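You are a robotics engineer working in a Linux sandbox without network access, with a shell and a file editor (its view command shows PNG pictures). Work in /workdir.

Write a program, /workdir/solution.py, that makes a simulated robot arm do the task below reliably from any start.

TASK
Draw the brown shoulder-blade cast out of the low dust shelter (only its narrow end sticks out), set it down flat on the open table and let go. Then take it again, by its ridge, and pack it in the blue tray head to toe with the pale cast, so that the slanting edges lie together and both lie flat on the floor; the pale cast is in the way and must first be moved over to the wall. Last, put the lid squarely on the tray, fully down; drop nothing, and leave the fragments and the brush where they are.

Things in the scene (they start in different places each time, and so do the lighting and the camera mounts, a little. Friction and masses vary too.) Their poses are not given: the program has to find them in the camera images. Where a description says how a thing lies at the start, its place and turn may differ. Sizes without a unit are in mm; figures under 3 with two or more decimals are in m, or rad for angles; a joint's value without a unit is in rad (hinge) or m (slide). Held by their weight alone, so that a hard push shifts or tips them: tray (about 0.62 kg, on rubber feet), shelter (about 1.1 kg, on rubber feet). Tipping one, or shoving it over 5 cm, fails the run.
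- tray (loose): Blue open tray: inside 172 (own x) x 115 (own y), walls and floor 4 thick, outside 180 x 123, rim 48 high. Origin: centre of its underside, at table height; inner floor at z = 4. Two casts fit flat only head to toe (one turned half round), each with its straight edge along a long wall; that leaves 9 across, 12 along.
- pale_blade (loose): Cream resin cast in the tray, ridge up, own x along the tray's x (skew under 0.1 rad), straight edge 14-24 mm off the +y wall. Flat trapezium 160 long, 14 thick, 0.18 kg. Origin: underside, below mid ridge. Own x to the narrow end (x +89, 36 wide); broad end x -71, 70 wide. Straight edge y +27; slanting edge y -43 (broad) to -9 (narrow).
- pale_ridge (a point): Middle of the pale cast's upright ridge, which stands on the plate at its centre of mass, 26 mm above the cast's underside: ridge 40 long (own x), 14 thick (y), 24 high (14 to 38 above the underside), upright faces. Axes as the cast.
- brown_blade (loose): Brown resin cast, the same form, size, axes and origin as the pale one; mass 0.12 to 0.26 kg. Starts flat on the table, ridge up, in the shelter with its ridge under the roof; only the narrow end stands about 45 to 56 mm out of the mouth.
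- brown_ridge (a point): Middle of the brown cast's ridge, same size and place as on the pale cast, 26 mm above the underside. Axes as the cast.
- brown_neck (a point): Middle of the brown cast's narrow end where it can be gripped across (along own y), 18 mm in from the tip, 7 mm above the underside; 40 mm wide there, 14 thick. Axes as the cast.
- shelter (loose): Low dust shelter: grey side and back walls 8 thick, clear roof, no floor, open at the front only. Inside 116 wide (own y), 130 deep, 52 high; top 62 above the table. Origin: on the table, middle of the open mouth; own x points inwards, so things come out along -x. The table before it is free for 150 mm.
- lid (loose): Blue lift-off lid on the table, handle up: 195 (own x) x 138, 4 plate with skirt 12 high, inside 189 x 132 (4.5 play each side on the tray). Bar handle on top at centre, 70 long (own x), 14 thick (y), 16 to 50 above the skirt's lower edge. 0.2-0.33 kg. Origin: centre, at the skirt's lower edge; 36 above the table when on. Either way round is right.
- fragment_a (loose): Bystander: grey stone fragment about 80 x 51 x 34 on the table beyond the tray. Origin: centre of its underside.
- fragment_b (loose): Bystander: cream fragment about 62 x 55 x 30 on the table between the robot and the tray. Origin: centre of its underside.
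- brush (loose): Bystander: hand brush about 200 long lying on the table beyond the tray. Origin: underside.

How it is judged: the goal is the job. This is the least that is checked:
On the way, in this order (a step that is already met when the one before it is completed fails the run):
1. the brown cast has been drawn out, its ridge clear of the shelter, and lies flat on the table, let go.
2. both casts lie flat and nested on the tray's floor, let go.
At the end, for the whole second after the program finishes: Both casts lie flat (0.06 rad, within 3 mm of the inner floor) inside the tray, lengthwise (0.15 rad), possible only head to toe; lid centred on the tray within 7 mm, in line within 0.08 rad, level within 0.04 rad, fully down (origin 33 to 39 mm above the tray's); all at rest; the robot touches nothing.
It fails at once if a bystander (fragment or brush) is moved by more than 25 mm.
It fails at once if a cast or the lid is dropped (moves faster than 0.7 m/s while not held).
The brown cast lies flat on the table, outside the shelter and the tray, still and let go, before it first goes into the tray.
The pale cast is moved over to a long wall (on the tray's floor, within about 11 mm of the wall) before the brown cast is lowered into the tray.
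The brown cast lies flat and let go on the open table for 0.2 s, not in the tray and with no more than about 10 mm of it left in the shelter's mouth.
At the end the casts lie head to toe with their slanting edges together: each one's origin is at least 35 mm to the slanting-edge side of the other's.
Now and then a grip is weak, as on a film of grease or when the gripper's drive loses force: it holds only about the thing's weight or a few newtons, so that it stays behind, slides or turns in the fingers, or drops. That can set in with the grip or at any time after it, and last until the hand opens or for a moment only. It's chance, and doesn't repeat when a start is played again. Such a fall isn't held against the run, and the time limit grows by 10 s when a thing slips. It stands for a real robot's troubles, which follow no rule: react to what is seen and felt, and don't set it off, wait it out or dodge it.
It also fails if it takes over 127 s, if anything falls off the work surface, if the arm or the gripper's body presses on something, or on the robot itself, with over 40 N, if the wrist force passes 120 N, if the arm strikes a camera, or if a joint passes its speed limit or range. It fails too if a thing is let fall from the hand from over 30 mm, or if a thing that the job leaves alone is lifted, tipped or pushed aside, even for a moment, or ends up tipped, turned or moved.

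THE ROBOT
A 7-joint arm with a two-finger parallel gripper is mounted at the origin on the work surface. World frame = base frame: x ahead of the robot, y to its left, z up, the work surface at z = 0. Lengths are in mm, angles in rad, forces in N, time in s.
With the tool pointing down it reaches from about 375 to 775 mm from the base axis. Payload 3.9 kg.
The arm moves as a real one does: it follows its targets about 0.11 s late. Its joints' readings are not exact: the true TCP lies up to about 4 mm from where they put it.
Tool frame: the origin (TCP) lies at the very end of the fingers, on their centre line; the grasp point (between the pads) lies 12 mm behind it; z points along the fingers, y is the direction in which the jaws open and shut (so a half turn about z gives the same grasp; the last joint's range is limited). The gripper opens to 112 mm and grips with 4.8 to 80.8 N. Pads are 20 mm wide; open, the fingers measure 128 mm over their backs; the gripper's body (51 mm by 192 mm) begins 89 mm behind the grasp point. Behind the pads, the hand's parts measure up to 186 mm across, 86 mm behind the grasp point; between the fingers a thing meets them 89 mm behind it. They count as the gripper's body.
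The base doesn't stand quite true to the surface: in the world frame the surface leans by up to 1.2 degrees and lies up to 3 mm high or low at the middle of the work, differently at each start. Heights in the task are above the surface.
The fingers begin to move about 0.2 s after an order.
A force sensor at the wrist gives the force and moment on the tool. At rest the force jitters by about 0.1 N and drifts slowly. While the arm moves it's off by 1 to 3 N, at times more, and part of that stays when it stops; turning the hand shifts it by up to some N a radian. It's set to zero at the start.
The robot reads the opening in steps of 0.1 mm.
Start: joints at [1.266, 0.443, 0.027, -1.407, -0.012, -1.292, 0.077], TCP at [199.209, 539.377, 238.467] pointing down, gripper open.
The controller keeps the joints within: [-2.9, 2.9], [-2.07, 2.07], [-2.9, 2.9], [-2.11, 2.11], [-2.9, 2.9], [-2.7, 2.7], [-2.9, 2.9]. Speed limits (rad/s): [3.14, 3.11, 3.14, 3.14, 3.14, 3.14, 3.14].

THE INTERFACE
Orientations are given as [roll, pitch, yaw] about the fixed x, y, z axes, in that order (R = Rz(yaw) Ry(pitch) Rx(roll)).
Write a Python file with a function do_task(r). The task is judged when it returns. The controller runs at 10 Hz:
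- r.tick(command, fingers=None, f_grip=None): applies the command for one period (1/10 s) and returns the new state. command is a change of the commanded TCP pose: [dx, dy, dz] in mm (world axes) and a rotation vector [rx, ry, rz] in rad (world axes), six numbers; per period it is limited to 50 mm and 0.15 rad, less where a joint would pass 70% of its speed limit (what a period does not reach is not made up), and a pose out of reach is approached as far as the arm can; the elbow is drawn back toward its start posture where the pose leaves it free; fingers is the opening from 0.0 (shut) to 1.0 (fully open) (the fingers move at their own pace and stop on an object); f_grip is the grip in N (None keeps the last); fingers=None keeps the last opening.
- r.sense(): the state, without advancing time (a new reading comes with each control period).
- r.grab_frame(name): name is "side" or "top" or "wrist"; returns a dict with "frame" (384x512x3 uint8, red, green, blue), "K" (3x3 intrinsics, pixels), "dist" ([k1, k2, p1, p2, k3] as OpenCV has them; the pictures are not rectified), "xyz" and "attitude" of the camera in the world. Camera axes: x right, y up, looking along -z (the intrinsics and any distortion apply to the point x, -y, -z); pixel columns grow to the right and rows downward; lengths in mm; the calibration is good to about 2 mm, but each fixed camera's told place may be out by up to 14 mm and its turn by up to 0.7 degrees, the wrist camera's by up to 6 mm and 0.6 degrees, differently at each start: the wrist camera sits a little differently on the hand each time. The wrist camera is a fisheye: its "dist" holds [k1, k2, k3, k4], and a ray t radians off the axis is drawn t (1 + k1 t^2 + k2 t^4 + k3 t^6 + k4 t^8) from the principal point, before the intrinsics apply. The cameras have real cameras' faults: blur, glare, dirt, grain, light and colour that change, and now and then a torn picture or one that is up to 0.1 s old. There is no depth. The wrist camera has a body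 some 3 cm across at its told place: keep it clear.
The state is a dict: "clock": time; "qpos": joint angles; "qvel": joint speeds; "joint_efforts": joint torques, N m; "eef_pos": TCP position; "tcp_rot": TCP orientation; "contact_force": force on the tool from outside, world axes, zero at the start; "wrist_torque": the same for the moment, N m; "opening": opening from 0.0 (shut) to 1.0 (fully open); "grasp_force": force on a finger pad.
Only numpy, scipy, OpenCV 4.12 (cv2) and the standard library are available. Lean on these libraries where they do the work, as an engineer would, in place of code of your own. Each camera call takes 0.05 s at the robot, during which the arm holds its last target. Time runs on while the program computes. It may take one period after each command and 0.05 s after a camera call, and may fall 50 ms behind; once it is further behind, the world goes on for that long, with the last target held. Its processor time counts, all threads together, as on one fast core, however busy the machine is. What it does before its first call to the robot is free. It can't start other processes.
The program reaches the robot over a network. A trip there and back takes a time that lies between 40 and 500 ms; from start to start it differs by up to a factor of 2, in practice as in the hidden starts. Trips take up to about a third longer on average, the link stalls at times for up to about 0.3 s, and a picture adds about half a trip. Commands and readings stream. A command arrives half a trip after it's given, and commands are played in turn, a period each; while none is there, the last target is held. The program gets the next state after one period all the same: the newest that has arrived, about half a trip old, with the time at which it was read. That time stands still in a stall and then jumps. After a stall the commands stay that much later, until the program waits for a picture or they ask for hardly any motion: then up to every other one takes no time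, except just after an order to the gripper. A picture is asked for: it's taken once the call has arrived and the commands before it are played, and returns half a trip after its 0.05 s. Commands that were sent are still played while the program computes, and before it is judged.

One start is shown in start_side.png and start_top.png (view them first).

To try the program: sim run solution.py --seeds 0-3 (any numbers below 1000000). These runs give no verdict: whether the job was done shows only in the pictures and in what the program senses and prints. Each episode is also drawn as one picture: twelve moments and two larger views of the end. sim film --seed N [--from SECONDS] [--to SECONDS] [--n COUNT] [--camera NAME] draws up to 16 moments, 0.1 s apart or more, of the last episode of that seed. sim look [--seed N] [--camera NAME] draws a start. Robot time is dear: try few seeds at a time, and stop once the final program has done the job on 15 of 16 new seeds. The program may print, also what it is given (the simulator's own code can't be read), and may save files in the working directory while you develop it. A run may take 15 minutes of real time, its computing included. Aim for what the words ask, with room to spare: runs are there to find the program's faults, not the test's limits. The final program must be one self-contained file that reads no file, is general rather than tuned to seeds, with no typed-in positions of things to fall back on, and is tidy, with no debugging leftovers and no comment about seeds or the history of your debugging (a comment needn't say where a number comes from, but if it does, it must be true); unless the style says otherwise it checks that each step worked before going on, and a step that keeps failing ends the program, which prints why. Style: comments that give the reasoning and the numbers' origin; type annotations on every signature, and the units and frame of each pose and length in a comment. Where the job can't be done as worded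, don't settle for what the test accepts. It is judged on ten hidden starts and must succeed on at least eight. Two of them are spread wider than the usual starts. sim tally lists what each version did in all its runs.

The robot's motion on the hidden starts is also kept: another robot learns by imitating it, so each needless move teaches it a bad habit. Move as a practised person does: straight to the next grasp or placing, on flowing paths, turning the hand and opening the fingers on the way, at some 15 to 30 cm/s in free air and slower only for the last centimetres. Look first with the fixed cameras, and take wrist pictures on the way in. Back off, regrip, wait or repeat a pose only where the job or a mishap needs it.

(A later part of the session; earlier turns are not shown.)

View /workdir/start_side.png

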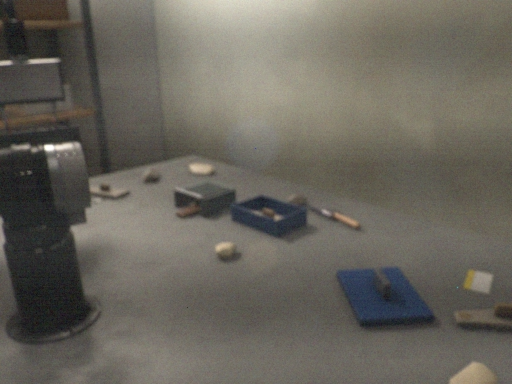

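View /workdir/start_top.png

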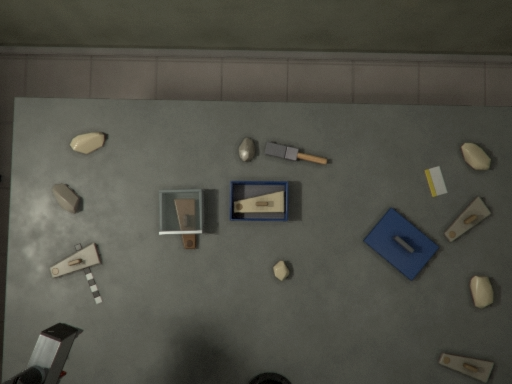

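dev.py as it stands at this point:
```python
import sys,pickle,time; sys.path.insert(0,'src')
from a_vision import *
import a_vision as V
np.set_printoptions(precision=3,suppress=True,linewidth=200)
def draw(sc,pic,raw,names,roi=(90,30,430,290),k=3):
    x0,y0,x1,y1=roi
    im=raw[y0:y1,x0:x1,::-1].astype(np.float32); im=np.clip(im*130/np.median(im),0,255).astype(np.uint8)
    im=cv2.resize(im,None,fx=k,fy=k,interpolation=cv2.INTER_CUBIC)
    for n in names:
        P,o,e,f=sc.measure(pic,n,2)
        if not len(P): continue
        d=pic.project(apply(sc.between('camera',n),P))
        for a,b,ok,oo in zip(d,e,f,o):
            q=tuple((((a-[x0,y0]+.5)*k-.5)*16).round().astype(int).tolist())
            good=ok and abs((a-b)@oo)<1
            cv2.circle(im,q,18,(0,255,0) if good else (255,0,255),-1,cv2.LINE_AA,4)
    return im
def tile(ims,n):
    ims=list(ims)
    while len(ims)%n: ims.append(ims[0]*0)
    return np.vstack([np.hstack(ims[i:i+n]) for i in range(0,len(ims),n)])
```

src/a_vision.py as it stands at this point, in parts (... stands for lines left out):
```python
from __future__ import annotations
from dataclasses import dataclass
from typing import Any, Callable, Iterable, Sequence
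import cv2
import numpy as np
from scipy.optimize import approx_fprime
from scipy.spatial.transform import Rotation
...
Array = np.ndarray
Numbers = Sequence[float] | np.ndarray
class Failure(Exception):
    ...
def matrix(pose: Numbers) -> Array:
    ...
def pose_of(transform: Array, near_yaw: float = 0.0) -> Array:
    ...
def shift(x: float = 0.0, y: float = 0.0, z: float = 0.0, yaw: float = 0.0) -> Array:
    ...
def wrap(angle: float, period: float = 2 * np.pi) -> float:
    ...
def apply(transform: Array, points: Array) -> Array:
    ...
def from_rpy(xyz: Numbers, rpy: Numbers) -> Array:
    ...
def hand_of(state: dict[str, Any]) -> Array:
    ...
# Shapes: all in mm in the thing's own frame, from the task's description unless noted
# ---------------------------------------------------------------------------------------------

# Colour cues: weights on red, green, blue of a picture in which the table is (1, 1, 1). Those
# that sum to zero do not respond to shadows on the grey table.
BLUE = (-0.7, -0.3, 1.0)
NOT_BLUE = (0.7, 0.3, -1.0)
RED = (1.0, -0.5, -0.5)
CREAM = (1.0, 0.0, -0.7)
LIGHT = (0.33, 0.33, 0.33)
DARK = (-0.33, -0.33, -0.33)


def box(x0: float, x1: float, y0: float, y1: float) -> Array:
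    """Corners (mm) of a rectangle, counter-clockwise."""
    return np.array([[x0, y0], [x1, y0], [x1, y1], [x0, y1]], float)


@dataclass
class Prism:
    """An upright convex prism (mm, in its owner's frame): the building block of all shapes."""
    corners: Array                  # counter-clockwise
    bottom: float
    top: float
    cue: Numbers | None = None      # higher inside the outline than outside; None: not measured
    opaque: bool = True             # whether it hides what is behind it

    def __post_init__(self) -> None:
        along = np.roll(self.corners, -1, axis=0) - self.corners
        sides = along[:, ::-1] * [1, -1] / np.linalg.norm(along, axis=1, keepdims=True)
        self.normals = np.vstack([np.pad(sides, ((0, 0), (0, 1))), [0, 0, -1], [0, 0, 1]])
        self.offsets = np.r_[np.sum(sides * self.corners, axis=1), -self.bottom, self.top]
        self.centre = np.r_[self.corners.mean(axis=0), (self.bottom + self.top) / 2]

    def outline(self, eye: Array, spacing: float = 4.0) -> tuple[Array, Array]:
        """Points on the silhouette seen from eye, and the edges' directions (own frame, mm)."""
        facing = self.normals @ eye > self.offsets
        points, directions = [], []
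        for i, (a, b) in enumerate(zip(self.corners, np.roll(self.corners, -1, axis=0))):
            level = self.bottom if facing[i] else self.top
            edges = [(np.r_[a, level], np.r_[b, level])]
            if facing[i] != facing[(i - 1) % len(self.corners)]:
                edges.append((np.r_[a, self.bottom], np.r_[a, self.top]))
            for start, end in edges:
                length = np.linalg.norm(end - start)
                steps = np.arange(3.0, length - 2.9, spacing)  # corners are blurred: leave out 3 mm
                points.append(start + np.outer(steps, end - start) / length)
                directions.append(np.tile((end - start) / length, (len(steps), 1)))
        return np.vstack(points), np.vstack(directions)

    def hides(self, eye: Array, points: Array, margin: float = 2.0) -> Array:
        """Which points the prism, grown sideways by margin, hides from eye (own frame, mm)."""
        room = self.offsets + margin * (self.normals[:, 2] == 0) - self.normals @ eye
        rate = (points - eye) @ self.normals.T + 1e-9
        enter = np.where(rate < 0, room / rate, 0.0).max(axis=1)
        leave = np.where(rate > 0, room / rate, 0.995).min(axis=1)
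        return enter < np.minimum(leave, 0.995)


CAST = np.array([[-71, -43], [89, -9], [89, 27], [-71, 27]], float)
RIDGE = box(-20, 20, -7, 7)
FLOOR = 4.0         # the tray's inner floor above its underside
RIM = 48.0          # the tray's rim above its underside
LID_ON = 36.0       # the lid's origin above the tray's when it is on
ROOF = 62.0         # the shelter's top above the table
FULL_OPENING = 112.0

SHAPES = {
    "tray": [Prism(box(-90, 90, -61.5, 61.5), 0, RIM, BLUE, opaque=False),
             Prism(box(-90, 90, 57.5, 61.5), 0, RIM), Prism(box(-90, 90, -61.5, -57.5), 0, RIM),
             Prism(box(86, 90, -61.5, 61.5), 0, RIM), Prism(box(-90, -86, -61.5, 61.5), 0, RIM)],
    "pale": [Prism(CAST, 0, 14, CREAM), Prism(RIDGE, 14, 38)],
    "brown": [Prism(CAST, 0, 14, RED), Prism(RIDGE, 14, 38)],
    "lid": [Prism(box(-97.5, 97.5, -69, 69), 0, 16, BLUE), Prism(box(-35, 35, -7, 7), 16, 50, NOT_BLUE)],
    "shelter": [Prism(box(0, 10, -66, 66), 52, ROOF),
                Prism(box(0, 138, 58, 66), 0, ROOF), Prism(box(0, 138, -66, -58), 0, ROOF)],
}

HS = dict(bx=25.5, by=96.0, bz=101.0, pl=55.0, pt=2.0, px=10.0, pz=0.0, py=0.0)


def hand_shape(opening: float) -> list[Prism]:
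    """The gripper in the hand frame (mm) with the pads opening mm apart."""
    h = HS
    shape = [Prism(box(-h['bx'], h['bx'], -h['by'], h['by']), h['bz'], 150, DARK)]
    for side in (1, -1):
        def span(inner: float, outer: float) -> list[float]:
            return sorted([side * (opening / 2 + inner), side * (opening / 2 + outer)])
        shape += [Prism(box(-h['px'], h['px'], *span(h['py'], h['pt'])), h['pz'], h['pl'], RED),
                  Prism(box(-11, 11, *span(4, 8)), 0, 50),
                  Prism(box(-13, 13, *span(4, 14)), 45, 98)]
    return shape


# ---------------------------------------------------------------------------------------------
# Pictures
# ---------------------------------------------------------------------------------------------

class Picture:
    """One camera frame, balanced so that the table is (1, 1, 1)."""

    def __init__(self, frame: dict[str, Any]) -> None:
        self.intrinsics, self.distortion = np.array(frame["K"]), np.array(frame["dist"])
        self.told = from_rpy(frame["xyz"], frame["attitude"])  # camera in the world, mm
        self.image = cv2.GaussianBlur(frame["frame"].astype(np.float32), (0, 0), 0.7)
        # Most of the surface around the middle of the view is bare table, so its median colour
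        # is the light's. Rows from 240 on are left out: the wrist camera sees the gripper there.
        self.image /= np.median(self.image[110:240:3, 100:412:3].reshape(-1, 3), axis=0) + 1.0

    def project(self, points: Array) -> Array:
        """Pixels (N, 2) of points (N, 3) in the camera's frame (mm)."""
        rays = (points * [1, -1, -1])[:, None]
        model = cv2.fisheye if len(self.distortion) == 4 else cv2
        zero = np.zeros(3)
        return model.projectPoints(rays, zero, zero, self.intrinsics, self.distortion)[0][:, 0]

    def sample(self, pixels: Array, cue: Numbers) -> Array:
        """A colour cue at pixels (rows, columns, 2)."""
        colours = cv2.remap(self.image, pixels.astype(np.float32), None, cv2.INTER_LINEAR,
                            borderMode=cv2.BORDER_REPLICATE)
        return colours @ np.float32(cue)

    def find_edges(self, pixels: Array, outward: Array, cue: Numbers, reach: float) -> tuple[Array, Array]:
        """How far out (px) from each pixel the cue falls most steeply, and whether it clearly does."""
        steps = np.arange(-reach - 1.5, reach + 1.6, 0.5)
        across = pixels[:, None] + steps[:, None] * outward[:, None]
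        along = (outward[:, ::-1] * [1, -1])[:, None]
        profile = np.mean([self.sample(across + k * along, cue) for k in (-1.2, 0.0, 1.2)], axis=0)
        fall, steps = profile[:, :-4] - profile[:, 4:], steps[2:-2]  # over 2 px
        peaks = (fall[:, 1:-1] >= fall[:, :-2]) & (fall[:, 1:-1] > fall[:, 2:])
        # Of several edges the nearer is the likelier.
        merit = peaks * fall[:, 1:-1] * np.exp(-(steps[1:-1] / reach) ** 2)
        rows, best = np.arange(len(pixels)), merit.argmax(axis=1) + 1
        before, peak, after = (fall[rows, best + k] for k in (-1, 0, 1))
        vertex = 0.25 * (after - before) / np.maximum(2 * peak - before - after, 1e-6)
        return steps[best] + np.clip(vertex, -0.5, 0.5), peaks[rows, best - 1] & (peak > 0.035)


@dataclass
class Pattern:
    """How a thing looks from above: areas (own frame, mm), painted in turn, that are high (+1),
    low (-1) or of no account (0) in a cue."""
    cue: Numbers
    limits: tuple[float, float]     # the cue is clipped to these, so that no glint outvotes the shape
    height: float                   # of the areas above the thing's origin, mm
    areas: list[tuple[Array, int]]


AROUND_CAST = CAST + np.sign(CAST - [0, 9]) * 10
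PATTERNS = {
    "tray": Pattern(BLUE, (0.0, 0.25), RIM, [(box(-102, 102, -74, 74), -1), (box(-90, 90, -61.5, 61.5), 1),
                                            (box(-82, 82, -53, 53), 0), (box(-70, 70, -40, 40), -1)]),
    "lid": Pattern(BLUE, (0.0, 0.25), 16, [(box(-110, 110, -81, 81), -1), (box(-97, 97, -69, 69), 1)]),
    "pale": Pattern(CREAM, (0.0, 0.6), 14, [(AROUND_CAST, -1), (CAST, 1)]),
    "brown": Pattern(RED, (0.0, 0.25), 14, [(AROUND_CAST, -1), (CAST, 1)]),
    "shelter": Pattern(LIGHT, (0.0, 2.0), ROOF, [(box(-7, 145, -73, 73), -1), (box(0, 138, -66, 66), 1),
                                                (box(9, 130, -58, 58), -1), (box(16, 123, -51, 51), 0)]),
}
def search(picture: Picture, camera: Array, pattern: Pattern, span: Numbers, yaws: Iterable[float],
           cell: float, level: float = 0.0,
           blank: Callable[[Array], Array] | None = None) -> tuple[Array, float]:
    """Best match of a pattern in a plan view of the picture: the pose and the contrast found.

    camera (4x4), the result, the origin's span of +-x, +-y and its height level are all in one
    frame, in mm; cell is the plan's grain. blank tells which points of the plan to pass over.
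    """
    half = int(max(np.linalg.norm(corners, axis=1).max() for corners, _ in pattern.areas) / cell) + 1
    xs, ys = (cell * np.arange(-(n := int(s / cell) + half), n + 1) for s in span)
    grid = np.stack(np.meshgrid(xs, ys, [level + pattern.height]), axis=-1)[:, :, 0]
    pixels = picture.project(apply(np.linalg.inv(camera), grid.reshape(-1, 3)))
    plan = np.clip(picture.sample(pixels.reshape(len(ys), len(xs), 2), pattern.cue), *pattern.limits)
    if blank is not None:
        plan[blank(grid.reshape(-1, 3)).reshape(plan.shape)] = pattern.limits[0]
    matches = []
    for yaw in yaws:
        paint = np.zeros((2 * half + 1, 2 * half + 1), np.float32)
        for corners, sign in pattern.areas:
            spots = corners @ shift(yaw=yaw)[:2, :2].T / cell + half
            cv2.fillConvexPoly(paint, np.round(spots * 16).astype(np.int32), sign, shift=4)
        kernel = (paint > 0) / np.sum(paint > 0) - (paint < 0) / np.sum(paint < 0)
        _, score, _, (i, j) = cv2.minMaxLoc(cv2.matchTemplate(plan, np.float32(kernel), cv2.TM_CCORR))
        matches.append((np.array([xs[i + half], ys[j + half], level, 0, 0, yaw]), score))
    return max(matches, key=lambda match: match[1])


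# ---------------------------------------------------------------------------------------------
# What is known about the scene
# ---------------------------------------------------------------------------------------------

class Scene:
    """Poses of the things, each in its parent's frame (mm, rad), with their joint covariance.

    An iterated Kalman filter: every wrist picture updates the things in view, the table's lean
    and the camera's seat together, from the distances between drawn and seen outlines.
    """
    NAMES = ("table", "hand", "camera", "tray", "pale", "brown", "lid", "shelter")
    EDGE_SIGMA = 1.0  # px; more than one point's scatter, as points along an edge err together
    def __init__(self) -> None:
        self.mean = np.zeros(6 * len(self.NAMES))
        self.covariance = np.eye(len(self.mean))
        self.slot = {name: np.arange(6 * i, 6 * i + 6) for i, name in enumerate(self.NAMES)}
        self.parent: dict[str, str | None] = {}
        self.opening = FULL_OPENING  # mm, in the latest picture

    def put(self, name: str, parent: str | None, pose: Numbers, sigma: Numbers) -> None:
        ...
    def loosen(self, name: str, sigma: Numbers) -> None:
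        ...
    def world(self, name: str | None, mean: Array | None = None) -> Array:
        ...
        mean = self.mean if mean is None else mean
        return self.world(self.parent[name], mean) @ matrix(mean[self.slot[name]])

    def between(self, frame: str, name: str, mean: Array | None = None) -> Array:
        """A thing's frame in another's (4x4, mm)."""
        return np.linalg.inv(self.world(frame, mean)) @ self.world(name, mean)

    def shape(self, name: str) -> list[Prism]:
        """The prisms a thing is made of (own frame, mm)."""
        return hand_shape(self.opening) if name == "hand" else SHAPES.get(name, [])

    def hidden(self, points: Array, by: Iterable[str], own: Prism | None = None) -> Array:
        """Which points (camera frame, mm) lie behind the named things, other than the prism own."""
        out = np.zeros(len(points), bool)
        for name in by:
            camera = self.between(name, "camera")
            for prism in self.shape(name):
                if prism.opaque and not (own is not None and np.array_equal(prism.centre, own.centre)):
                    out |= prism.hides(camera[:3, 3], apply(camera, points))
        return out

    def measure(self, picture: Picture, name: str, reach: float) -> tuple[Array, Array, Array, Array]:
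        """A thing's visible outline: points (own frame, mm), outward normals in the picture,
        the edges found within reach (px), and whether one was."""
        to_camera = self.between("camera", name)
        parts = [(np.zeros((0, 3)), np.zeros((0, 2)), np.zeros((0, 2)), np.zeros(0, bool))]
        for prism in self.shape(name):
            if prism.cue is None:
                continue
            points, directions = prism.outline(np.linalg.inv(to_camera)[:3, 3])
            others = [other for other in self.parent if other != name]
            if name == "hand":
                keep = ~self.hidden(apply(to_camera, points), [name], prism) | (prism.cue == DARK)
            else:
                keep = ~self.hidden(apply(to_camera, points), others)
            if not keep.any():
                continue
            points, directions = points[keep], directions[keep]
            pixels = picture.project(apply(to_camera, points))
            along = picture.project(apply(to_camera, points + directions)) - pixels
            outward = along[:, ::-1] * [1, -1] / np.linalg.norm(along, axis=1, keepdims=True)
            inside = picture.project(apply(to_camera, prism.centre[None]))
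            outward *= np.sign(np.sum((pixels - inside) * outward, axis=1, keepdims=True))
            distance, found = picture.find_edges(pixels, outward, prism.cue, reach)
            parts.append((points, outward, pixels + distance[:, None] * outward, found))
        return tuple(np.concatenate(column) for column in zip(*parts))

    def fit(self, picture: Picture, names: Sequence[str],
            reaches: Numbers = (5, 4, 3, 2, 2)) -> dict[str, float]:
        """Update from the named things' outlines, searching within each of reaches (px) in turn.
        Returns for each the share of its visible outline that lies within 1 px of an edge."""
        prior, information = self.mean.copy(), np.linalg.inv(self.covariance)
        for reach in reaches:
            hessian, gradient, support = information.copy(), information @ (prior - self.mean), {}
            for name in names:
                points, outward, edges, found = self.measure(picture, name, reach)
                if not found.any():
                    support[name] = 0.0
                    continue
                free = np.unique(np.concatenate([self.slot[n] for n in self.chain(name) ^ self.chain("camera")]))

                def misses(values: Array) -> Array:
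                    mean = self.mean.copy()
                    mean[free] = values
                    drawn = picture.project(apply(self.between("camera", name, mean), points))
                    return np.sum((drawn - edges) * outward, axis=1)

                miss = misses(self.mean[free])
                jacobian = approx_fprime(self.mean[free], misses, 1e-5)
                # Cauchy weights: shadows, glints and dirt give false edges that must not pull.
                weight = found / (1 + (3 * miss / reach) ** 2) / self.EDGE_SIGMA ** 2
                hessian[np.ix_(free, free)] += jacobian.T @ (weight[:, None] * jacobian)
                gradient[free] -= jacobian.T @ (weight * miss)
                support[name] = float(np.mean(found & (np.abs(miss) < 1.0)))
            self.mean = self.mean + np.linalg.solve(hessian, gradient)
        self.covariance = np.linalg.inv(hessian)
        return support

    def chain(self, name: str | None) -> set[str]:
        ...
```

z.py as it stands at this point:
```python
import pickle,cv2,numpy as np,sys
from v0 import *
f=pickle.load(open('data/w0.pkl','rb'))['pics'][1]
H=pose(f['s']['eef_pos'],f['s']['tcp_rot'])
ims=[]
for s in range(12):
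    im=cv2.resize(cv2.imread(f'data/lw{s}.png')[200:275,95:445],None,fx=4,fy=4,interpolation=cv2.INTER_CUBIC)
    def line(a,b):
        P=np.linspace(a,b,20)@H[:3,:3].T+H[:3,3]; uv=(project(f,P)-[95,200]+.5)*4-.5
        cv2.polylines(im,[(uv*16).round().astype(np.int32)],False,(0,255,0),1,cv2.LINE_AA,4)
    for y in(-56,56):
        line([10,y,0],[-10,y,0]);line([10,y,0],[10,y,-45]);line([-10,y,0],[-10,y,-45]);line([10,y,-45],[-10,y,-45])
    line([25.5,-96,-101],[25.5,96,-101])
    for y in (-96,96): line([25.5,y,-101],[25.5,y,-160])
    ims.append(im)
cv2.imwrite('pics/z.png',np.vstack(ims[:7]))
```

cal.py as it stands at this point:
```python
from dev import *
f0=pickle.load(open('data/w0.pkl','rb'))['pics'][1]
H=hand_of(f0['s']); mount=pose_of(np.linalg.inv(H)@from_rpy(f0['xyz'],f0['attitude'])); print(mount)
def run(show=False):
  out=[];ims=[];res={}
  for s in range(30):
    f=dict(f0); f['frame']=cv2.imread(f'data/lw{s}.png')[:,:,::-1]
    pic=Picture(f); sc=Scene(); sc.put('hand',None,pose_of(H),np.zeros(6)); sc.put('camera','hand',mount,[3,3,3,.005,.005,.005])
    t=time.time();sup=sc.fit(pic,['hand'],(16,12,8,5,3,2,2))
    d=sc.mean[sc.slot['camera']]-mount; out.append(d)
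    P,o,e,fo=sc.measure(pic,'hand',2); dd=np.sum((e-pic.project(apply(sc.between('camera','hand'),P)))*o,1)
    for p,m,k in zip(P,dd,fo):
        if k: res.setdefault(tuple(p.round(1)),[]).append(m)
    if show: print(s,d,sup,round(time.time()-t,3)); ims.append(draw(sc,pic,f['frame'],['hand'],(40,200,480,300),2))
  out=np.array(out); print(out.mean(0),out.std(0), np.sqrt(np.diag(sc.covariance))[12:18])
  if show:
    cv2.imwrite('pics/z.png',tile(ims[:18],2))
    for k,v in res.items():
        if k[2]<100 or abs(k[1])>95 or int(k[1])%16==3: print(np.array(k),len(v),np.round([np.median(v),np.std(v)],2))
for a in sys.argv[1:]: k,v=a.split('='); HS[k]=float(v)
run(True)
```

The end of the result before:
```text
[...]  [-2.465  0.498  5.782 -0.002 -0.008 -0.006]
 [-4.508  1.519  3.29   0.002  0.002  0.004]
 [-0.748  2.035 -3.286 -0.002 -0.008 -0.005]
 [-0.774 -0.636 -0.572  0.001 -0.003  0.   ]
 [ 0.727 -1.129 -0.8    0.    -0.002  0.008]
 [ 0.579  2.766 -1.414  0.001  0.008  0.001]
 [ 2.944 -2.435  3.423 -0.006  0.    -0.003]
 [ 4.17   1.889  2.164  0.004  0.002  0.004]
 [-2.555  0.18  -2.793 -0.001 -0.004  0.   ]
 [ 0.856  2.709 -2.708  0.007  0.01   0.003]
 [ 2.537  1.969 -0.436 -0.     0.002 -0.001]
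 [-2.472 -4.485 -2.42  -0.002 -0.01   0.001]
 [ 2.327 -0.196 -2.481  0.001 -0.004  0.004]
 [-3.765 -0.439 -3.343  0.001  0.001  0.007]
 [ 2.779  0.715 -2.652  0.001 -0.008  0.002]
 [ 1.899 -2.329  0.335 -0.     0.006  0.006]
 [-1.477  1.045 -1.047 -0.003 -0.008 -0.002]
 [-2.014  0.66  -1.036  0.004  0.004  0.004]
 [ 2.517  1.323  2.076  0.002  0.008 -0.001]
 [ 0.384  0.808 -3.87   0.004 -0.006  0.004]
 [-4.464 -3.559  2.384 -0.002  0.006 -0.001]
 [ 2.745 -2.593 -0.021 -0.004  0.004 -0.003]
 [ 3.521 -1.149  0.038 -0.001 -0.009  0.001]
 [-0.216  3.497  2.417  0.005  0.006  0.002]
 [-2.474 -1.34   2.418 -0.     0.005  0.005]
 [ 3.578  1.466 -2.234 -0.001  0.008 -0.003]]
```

```bash
cd /workdir; python3 - <<'E'
import re
s=open('src/a_vision.py').read()
a=s.index("HS = dict("); b=s.index("# ------",a)
s=s[:a]+'''
def hand_shape(opening: float) -> list[Prism]:
    """The gripper in the hand frame (mm) with the pads opening mm apart.

    The visible sizes of body and pads were fitted to wrist pictures so that the camera's seat
    comes out, on average, where it is told to be. The fingers' backs only serve to hide things.
    """
    shape = [Prism(box(-24.2, 24.2, -97.4, 97.4), 106.6, 150, DARK, capped=False)]
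    for side in (1, -1):
        pad, blade, root = (sorted(side * (opening / 2 + np.array(span)))
                            for span in ((0.2, 1.7), (4, 8), (4, 14)))
        shape += [Prism(box(-10, 10, *pad), 2, 46, RED, capped=False),
                  Prism(box(-11, 11, *blade), 0, 50), Prism(box(-13, 13, *root), 45, 98)]
    return shape


'''+s[b:]
s=s.replace('''    opaque: bool = True             # whether it hides what is behind it
''','''    opaque: bool = True             # whether it hides what is behind it
    capped: bool = True             # False: the real part goes on above top, so no edge is there
''')
s=s.replace('''            edges = [(np.r_[a, level], np.r_[b, level])]
''','''            edges = [(np.r_[a, level], np.r_[b, level])] if facing[i] or self.capped else []
''')
s=s.replace('''        points, directions = [], []
''','''        points, directions = [np.zeros((0, 3))], [np.zeros((0, 3))]
''')
s=s.replace('''            others = [other for other in self.parent if other != name]
            if name == "hand":
                keep = ~self.hidden(apply(to_camera, points), [name], prism) | (prism.cue == DARK)
            else:
                keep = ~self.hidden(apply(to_camera, points), others)
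''','''            keep = ~self.hidden(apply(to_camera, points), prism)
''')
a=s.index("    def hidden("); b=s.index("    def measure(")
s=s[:a]+'''    def hidden(self, points: Array, own: Prism | None = None) -> Array:
        """Which points (camera frame, mm) lie behind some prism other than own."""
        out = np.zeros(len(points), bool)
        for name in self.parent:
            camera = self.between(name, "camera")
            for prism in self.shapes.get(name, []):
                if prism.opaque and prism is not own:
                    out |= prism.hides(camera[:3, 3], apply(camera, points))
        return out

'''+s[b:]
a=s.index("    def shape("); b=s.index("    def hidden(")
s=s[:a]+s[b:]
s=s.replace("for prism in self.shape(name):","for prism in self.shapes[name]:")
s=s.replace("        self.opening = FULL_OPENING  # mm, in the latest picture\n","        self.shapes = dict(SHAPES)\n")
s=s.replace('''    "tray": [Prism(box(-90, 90, -61.5, 61.5), 0, RIM, BLUE, opaque=False),
             Prism(box(-90, 90, 57.5, 61.5), 0, RIM), Prism(box(-90, 90, -61.5, -57.5), 0, RIM),
             Prism(box(86, 90, -61.5, 61.5), 0, RIM), Prism(box(-90, -86, -61.5, 61.5), 0, RIM)],''','''    "tray": [Prism(box(-90, 90, -61.5, 61.5), 0, RIM, BLUE, opaque=False),
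             Prism(box(-86, 86, 58.5, 59), 0, RIM), Prism(box(-86, 86, -59, -58.5), 0, RIM),
             Prism(box(87, 87.5, -57.5, 57.5), 0, RIM), Prism(box(-87.5, -87, -57.5, 57.5), 0, RIM)],''')
s=s.replace("RED = (1.0, -0.5, -0.5)\n","RED = (1.0, -0.5, -0.5)\nBROWN = (1.0, -1.0, 0.0)\n").replace("Prism(CAST, 0, 14, RED)","Prism(CAST, 0, 14, BROWN)").replace('Pattern(RED, (0.0, 0.25)','Pattern(BROWN, (0.0, 0.2)')
open('src/a_vision.py','w').write(s)
E
cat > t1.py <<'E'
from dev import *
d=pickle.load(open(sys.argv[1],'rb')); pics={f['tag']:f for f in d['pics']}
f0=pics['start']; H=hand_of(f0['s']); M=np.linalg.inv(H)@from_rpy(f0['xyz'],f0['attitude'])
sc=Scene(); sc.put('table',None,[575,0,0,0,0,0],[0,0,2,.01,.01,0]); sc.put('camera','hand',pose_of(M),[3,3,3,.005,.005,.005])
def load(tag):
    f=pics[tag]; p=Picture(f); sc.put('hand',None,pose_of(p.told@np.linalg.inv(M)),[.5,.5,.6,.002,.002,.002]); sc.shapes['hand']=hand_shape(f['s']['opening']*112); return p
p=load('start'); print(sc.fit(p,['hand'],(16,14,10,6,3,2,2)),sc.mean[12:18]-pose_of(M))
ims=[draw(sc,p,f0['frame'],['hand'])]
REST=[10,10,.2,.001,.001,.05]
def loc(p,n,span,turn,par):
    t=time.time();m,score=search(p,sc.between(n,'camera'),PATTERNS[n],span,turn,2.0)
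    sc.mean[sc.slot[n]]=pose_of(sc.between(par,n)@matrix(m)); print(n,m,round(score,3),round(time.time()-t,3))
def fit(p,tag,ns):
    t=time.time();sup=sc.fit(p,ns); print(tag,sup,round(time.time()-t,3),'table',sc.mean[2:5],[pose_of(sc.world(n)) for n in ns]); ims.append(draw(sc,p,pics[tag]['frame'],ns))
lid,tray,br=d['coarse']
p=load('tray130'); sc.put('tray','table',[tray[1]-575,tray[2],0,0,0,tray[3]],REST); loc(p,'tray',(36,36),np.arange(-.12,.13,.03),'table')
sc.put('pale','tray',[-9,11,4,0,0,0],REST); loc(p,'pale',(14,14),np.arange(-.12,.13,.04),'tray')
fit(p,'tray130',['tray','pale']); p=load('tray80'); sc.loosen('tray',[2,2,0,0,0,.01]); fit(p,'tray80',['tray','pale'])
p=load('neck130'); sc.put('brown','table',[br[1]-575,br[2],0,0,0,br[3]],REST); loc(p,'brown',(36,36),np.arange(-.16,.17,.04),'table'); fit(p,'neck130',['brown'])
for tag in('neck130','neck75'):
  p=load(tag);sc.put('shelter','table',pose_of(sc.between('table','brown')@shift(39,-5,0,np.pi)),np.zeros(6)); loc(p,'shelter',(16,30),np.arange(-.3,.31,.02),'table')
  sc.loosen('brown',[2,2,0,0,0,.01]);fit(p,tag,['brown'])
  P=pic=p.project(apply(sc.between('camera','shelter'),np.c_[box(0,138,-66,66),[62]*4]))
  cv2.polylines(ims[-1],[((P-[90,30]+.5)*3).astype(np.int32)],True,(0,0,255))
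p=load('low');fit(p,'low',['brown'])
p=load('lid130'); sc.put('lid','table',[lid[1]-575,lid[2],0,0,0,lid[3]],REST); loc(p,'lid',(36,36),np.arange(-.12,.13,.03),'table'); fit(p,'lid130',['lid'])
T=sc.world('table'); c=pics['low']['cmd']; print('table z at touch',apply(T,np.array([c[0]-575,c[1],0])))
cv2.imwrite('pics/z.png',tile([i[60:720] for i in ims[1:3]+ims[4:]],2))
E
python3 t1.py data/w0.pkl; cp pics/z.png pics/z2.png; python3 t1.py data/w6.pkl
```

View /workdir/pics/z2.png

```text
{'hand': 0.9482758620689655} [ 3.087  2.201 -1.268 -0.003  0.001 -0.005]
tray [-2. 10.  0.  0.  0.  0.] 0.206 0.015
pale [-4.    2.    0.    0.    0.    0.08] 0.423 0.007
tray130 {'tray': 1.0, 'pale': 0.9} 0.035 table [0.812 0.012 0.003] [array([478.272,  59.548,   1.804,   0.012,   0.003,   1.273]), array([461.038,  51.433,   5.646,   0.013,   0.003,   1.316])]
tray80 {'tray': 0.9888888888888889, 'pale': 0.8947368421052632} 0.034 table [0.867 0.015 0.005] [array([478.525,  59.532,   2.269,   0.015,   0.005,   1.271]), array([461.257,  50.937,   6.089,   0.015,   0.006,   1.312])]
brown [8.   0.   0.   0.   0.   0.04] 0.088 0.008
neck130 {'brown': 0.9423076923076923} 0.016 table [-0.788  0.027  0.014] [array([ 604.675, -281.117,   -8.733,    0.027,    0.014,   -3.136])]
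shelter [0.   4.   0.   0.   0.   0.08] 0.214 0.039
neck130 {'brown': 1.0} 0.017 table [-1.11   0.028  0.017] [array([ 604.774, -281.166,   -9.447,    0.028,    0.017,   -3.136])]
shelter [0.   2.   0.   0.   0.   0.08] 0.196 0.038
neck75 {'brown': 0.96875} 0.017 table [-1.316  0.027  0.02 ] [array([ 605.231, -281.687,   -9.665,    0.027,    0.02 ,   -3.138])]
low {'brown': 0.73} 0.017 table [-0.954  0.027  0.014] [array([ 606.209, -282.217,   -9.13 ,    0.027,    0.014,   -3.137])]
lid [-14.   4.   0.   0.   0.   0.] 0.195 0.014
lid130 {'lid': 0.9487179487179487} 0.024 table [-1.351  0.024  0.016] [array([636.85 , 306.207,   5.128,   0.024,   0.016,   0.47 ])]
table z at touch [ 470.975 -278.404   -6.487]
{'hand': 0.9051724137931034} [-0.347  2.185 -3.531 -0.001 -0.005 -0.002]
tray [10.  0.  0.  0.  0.  0.] 0.184 0.012
pale [ 2.    4.    0.    0.    0.   -0.08] 0.377 0.006
tray130 {'tray': 1.0, 'pale': 0.8076923076923077} 0.036 table [ 1.948  0.009 -0.002] [array([468.472,  75.103,   2.453,   0.009,  -0.002,   1.488]), array([452.748,  68.084,   6.267,   0.009,  -0.002,   1.423])]
tray80 {'tray': 0.9896907216494846, 'pale': 0.5194805194805194} 0.036 table [ 2.503  0.011 -0.004] [array([468.673,  74.982,   2.885,   0.011,  -0.005,   1.485]), array([452.74 ,  67.784,   6.594,   0.011,  -0.005,   1.416])]
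brown [ 0.   -8.    0.    0.    0.   -0.04] 0.058 0.009
neck130 {'brown': 0.8557692307692307} 0.016 table [ 1.389 -0.006  0.015] [array([626.497, 277.133,  -1.017,  -0.006,   0.015,   3.086])]
shelter [ 4. -2.  0.  0.  0.  0.] 0.149 0.037
neck130 {'brown': 0.9468085106382979} 0.017 table [ 1.049 -0.009  0.021] [array([626.612, 277.067,  -2.748,  -0.009,   0.021,   3.085])]
shelter [ 4. -4.  0.  0.  0.  0.] 0.151 0.039
neck75 {'brown': 0.8854166666666666} 0.017 table [ 0.734 -0.011  0.025] [array([627.113, 276.948,  -3.661,  -0.011,   0.025,   3.088])]
low {'brown': 0.7956989247311828} 0.017 table [ 0.797 -0.011  0.023] [array([627.854, 276.518,  -3.477,  -0.011,   0.023,   3.088])]
lid [12. -2.  0.  0.  0.  0.] 0.198 0.013
lid130 {'lid': 0.9139784946236559} 0.025 table [-0.051 -0.006  0.027] [array([ 654.97 , -268.058,   -0.59 ,   -0.006,    0.027,    1.767])]
table z at touch [483.028 269.536   0.796]
```

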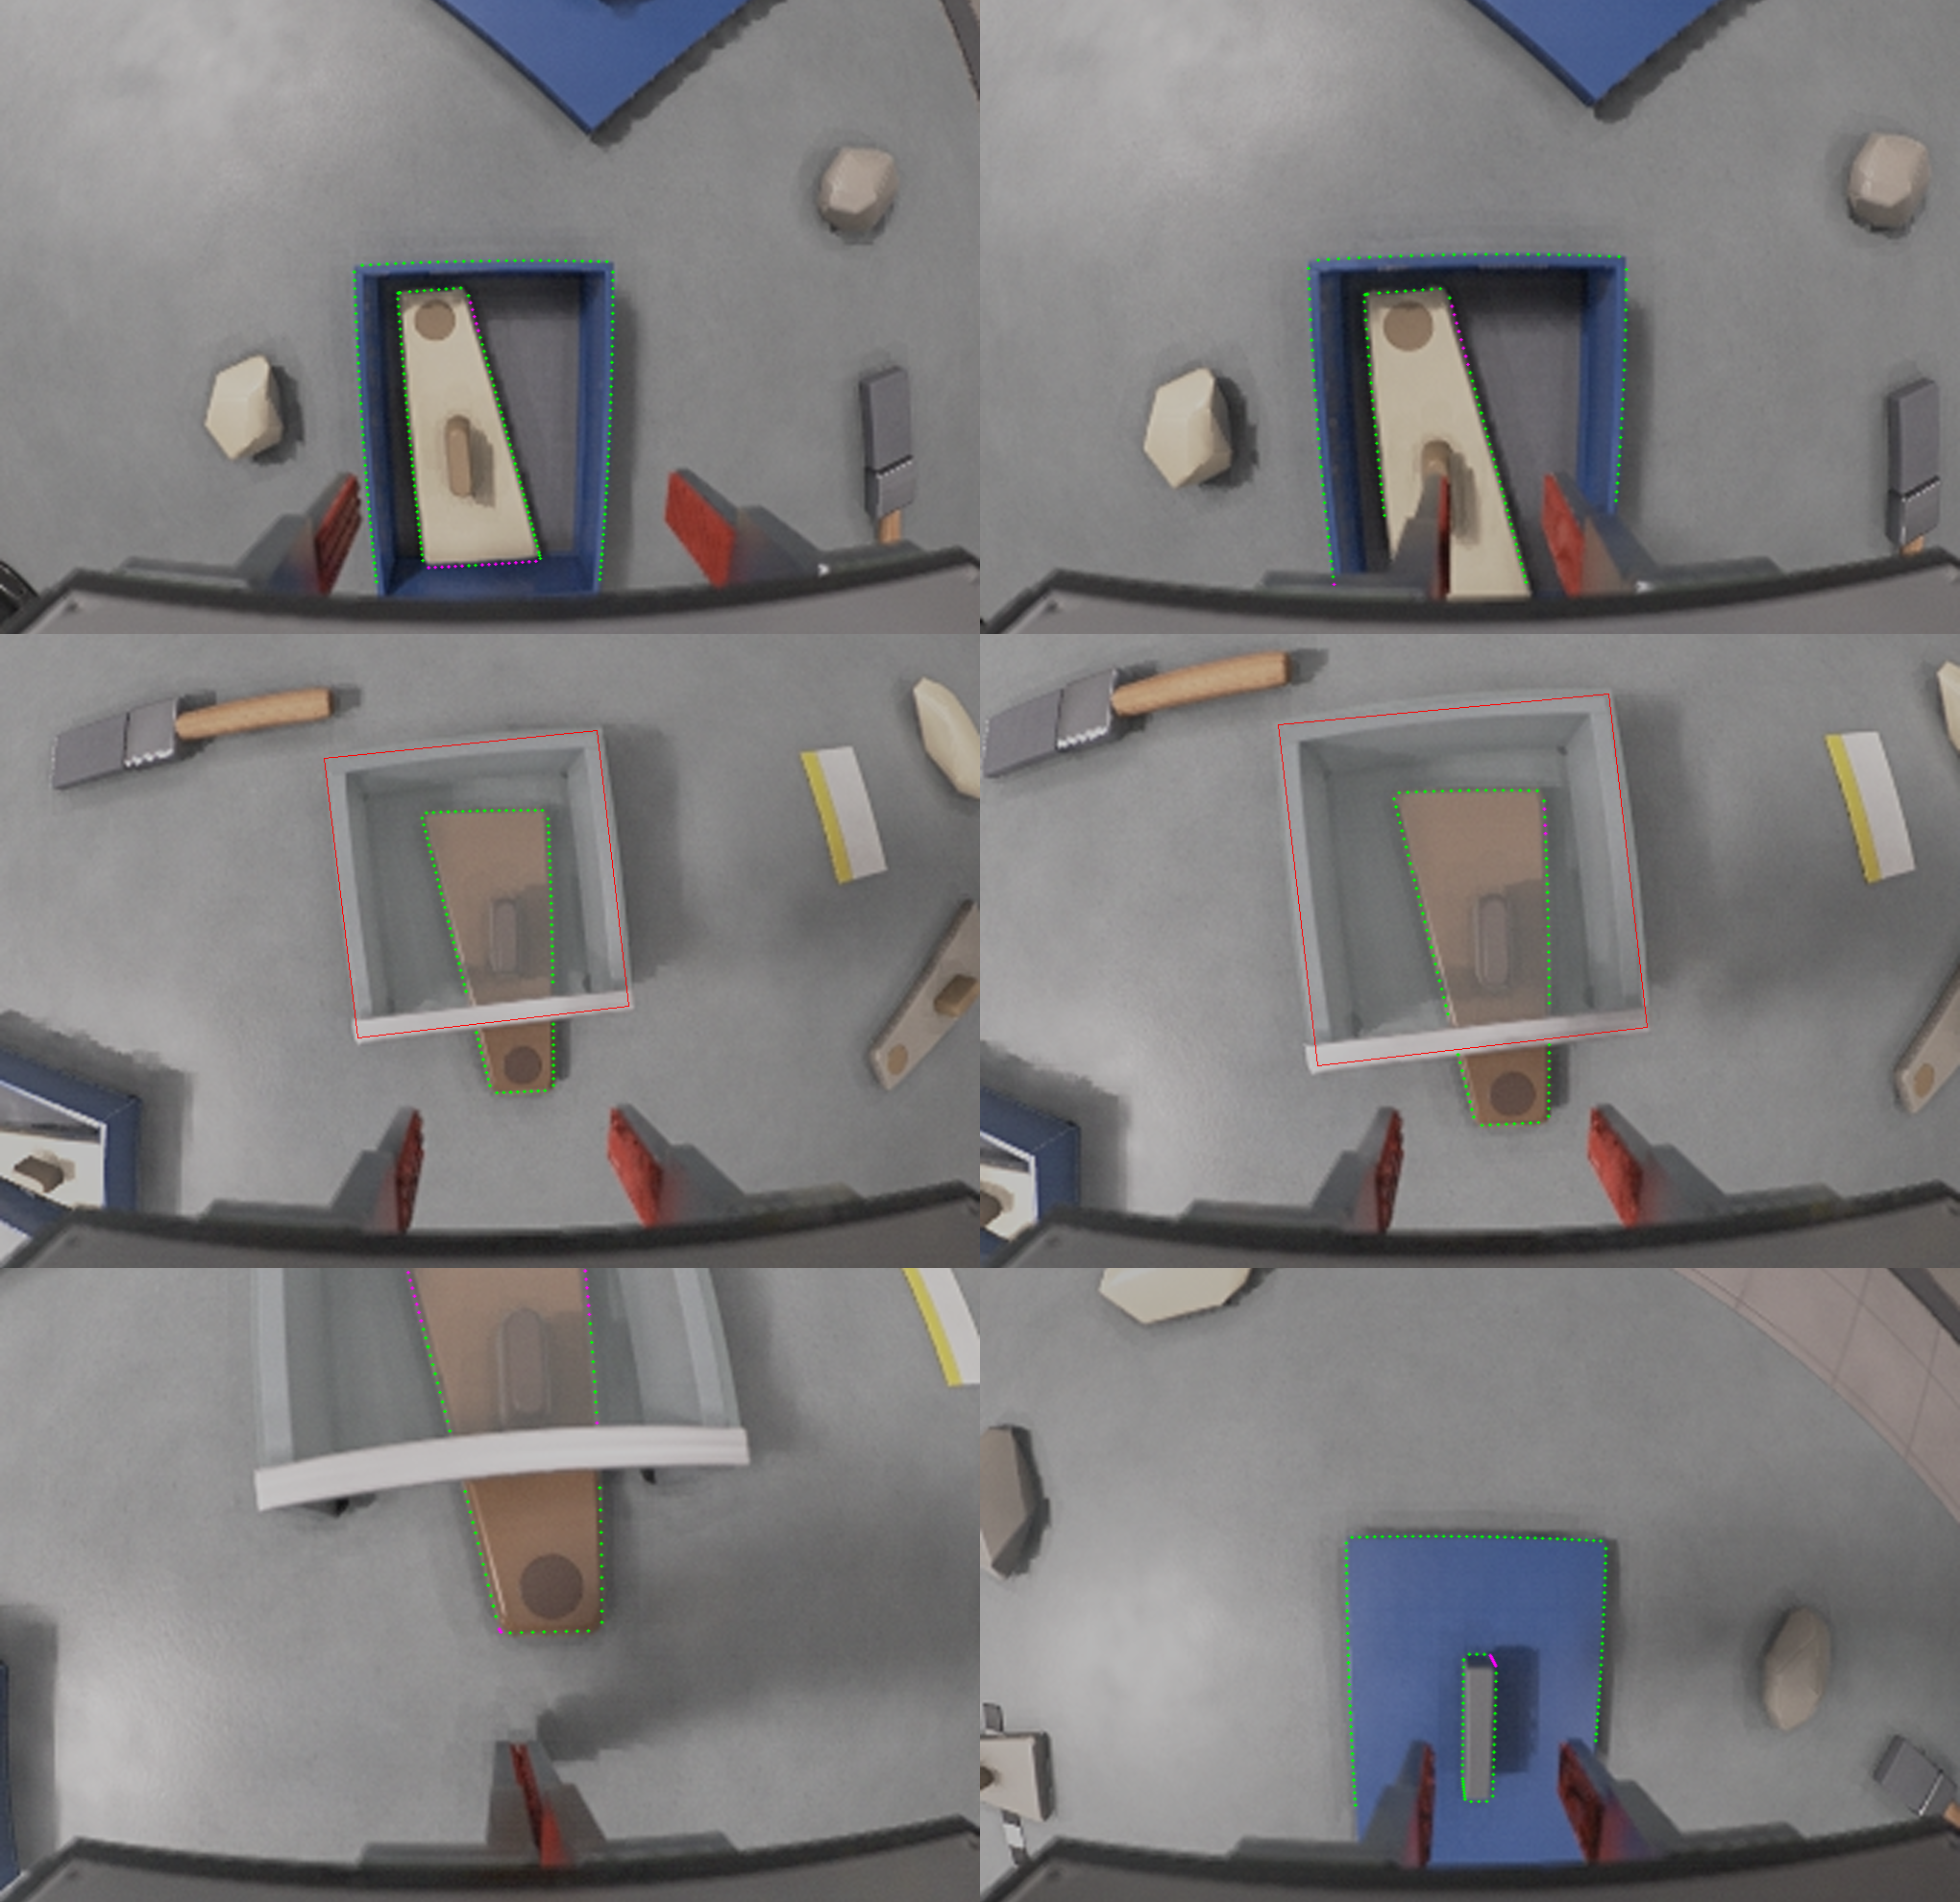

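```bash
cd /workdir; python3 - <<'E'
s=open('src/a_vision.py').read()
s=s.replace("np.zeros(6 * len(self.NAMES))","np.zeros(7 * len(self.NAMES))")
s=s.replace("np.arange(6 * i, 6 * i + 6) for i, name in enumerate(self.NAMES)}\n","np.arange(7 * i, 7 * i + 6) for i, name in enumerate(self.NAMES)}\n        self.fringe = {name: 7 * i + 6 for i, name in enumerate(self.NAMES)}\n")
s=s.replace("        self.covariance = np.eye(len(self.mean))\n","        self.covariance = np.eye(len(self.mean)) * self.FRINGE_SIGMA ** 2\n")
s=s.replace("    EDGE_SIGMA =","    FRINGE_SIGMA = 0.3\n    EDGE_SIGMA =")
s=s.replace('''                free = np.unique(np.concatenate([self.slot[n] for n in self.chain(name) ^ self.chain("camera")]))
''','''                links = sorted(self.chain(name) ^ self.chain("camera"))
                free = np.concatenate([self.slot[link] for link in links] + [[self.fringe[name]]])
''')
s=s.replace("return np.sum((drawn - edges) * outward, axis=1)","return np.sum((drawn - edges) * outward, axis=1) + values[-1]")
open('src/a_vision.py','w').write(s)
s=open('t1.py').read()
s=s.replace("d=pickle","""ins,zb,zt=map(float,sys.argv[2:5]); C=CAST+ins*np.array([[1,.81],[-1,1.23],[-1,-1],[1,-1]])*[[1,1.0/.81*.81+.42],[1,.66],[1,1],[1,1]]
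SHAPES['pale'][0]=Prism(C,zb,zt,CREAM);SHAPES['brown'][0]=Prism(C,zb,zt,RED)
d=pickle""",1)
s=s.replace("sc.mean[12:18]","sc.mean[sc.slot['camera']]").replace("print(n,m,round(score,3),round(time.time()-t,3))","pass").replace("[pose_of(sc.world(n)) for n in ns]","[np.r_[pose_of(sc.world(n))[:3],sc.mean[sc.fringe[n]]].round(2).tolist() for n in ns]").replace("tag,sup,round(time.time()-t,3)","tag,np.round(list(sup.values()),2)")
open('t1.py','w').write(s)
E
for a in "0 0 14" "0.6 2 12.5" "1.0 2 13"; do echo == $a; for n in 0 6; do python3 t1.py data/w$n.pkl $a | tail -n +2; done; done
python3 - <<'E'
from dev import *
for n in (0,6):
  d=pickle.load(open(f'data/w{n}.pkl','rb')); pics={f['tag']:f for f in d['pics']}
  p=Picture(pics['tray130']); print('pale',p.image[190,250],'floor',p.image[170,285])
  p=Picture(pics['neck75']); print('brown roof',p.image[115,258],'brown',p.image[196,268],'roof',p.image[150,225])
d=pickle.load(open(f'data/w0.pkl','rb')); pics={f['tag']:f for f in d['pics']}
cv2.imwrite('pics/z.png',np.hstack([cv2.resize(pics['low']['frame'][100:190,240:320,::-1],None,fx=10,fy=10,interpolation=cv2.INTER_CUBIC),cv2.resize(pics['tray80']['frame'][130:220,200:280,::-1],None,fx=10,fy=10,interpolation=cv2.INTER_CUBIC)]))
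E
```

View /workdir/pics/z.png

```text
== 0 0 14
tray130 [1. 1.] table [0.392 0.004 0.001] [[478.18, 58.77, 0.68, 0.41], [461.07, 52.22, 4.64, -0.57]]
tray80 [0.99 1.  ] table [0.691 0.004 0.001] [[478.63, 58.77, 1.07, 0.4], [461.52, 52.07, 5.03, -0.64]]
neck130 [0.95] table [-0.715  0.013  0.008] [[604.75, -281.08, -4.65, -0.47]]
neck130 [1.] table [-0.896  0.013  0.01 ] [[604.79, -281.1, -5.0, -0.49]]
neck75 [1.] table [-1.213  0.015  0.013] [[605.22, -281.58, -5.76, -0.48]]
low [0.76] table [-1.093  0.013  0.012] [[605.88, -282.02, -5.03, -0.58]]
lid130 [0.98] table [-0.342  0.016  0.006] [[637.22, 306.22, 4.15, -0.07]]
table z at touch [ 471.006 -278.437   -4.135]
tray130 [1. 1.] table [1.662 0.002 0.005] [[468.4, 74.7, 2.34, 0.26], [452.91, 68.28, 6.4, -0.66]]
tray80 [1. 1.] table [2.337 0.003 0.006] [[468.59, 74.56, 3.19, 0.18], [453.2, 68.49, 7.27, -0.81]]
neck130 [0.91] table [ 1.588 -0.003  0.012] [[626.8, 276.96, 0.22, -0.59]]
neck130 [0.98] table [ 1.474 -0.003  0.013] [[626.83, 276.95, 0.02, -0.61]]
neck75 [0.99] table [ 1.219 -0.003  0.017] [[627.03, 276.92, -0.41, -0.64]]
low [0.88] table [ 0.975 -0.001  0.018] [[627.66, 276.62, -0.3, -0.68]]
lid130 [0.91] table [ 1.263 -0.002  0.019] [[655.41, -267.48, 0.27, -0.21]]
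table z at touch [483.028 269.534   2.481]
== 0.6 2 12.5
tray130 [1. 1.] table [1.079 0.002 0.002] [[478.15, 58.88, 1.46, 0.29], [461.04, 52.22, 5.47, -0.2]]
tray80 [0.99 1.  ] table [1.281 0.003 0.003] [[478.59, 58.78, 1.7, 0.28], [461.46, 52.05, 5.71, -0.23]]
neck130 [0.95] table [0.302 0.009 0.007] [[604.71, -281.08, -2.4, -0.24]]
neck130 [1.] table [0.089 0.01  0.009] [[604.76, -281.1, -2.89, -0.23]]
neck75 [1.] table [-0.245  0.011  0.013] [[605.22, -281.57, -3.69, -0.2]]
low [0.86] table [-0.138  0.009  0.013] [[605.76, -282.0, -3.17, -0.26]]
lid130 [0.98] table [0.66  0.013 0.007] [[637.18, 306.08, 4.14, -0.06]]
table z at touch [ 471.007 -278.449   -2.153]
tray130 [1. 1.] table [2.274 0.002 0.007] [[468.31, 74.72, 3.16, 0.15], [452.9, 68.22, 7.26, -0.3]]
tray80 [1. 1.] table [2.82  0.002 0.008] [[468.5, 74.63, 3.9, 0.07], [453.21, 68.55, 8.03, -0.42]]
neck130 [0.91] table [ 2.437 -0.     0.012] [[626.79, 276.93, 1.75, -0.27]]
neck130 [0.98] table [ 2.358 -0.     0.012] [[626.82, 276.94, 1.6, -0.28]]
neck75 [0.98] table [2.162 0.    0.016] [[627.08, 276.93, 1.43, -0.31]]
low [0.9] table [1.904 0.002 0.018] [[627.54, 276.64, 1.43, -0.32]]
lid130 [0.91] table [2.166 0.001 0.019] [[655.44, -267.43, 0.43, -0.23]]
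table z at touch [483.035 269.532   4.13 ]
== 1.0 2 13
tray130 [1. 1.] table [1.168 0.002 0.003] [[478.14, 58.91, 1.57, 0.27], [461.1, 52.47, 5.59, -0.03]]
tray80 [0.99 1.  ] table [1.359 0.003 0.003] [[478.6, 58.8, 1.79, 0.27], [461.55, 52.29, 5.81, -0.04]]
neck130 [0.94] table [0.482 0.008 0.007] [[604.72, -281.06, -2.05, -0.08]]
neck130 [1.] table [0.172 0.01  0.009] [[604.81, -281.09, -2.82, -0.03]]
neck75 [1.] table [-0.197  0.011  0.012] [[605.25, -281.54, -3.74, 0.02]]
low [0.88] table [-0.127  0.01   0.013] [[605.62, -281.98, -3.32, -0.02]]
lid130 [0.97] table [0.632 0.013 0.007] [[637.13, 306.08, 4.19, -0.07]]
table z at touch [ 471.006 -278.448   -2.242]
tray130 [1. 1.] table [2.416 0.002 0.007] [[468.3, 74.74, 3.36, 0.13], [452.89, 68.44, 7.47, -0.12]]
tray80 [1. 1.] table [2.931 0.002 0.009] [[468.48, 74.63, 4.08, 0.04], [453.21, 68.76, 8.23, -0.22]]
neck130 [0.91] table [2.589 0.    0.012] [[626.8, 276.93, 1.97, -0.1]]
neck130 [0.98] table [ 2.439 -0.     0.013] [[626.85, 276.92, 1.6, -0.08]]
neck75 [0.99] table [ 2.212 -0.     0.017] [[627.04, 276.93, 1.28, -0.08]]
low [0.88] table [1.951 0.001 0.019] [[627.38, 276.64, 1.18, -0.08]]
lid130 [0.91] table [2.173 0.    0.02 ] [[655.4, -267.47, 0.5, -0.24]]
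table z at touch [483.036 269.533   4.085]
pale [1.413 1.337 1.183] floor [0.726 0.714 0.752]
brown roof [1.056 0.928 0.823] brown [0.839 0.681 0.563] roof [0.825 0.867 0.865]
pale [1.108 1.023 0.911] floor [0.799 0.796 0.843]
brown roof [0.926 0.855 0.792] brown [0.693 0.587 0.499] roof [0.988 1.005 1.025]
```

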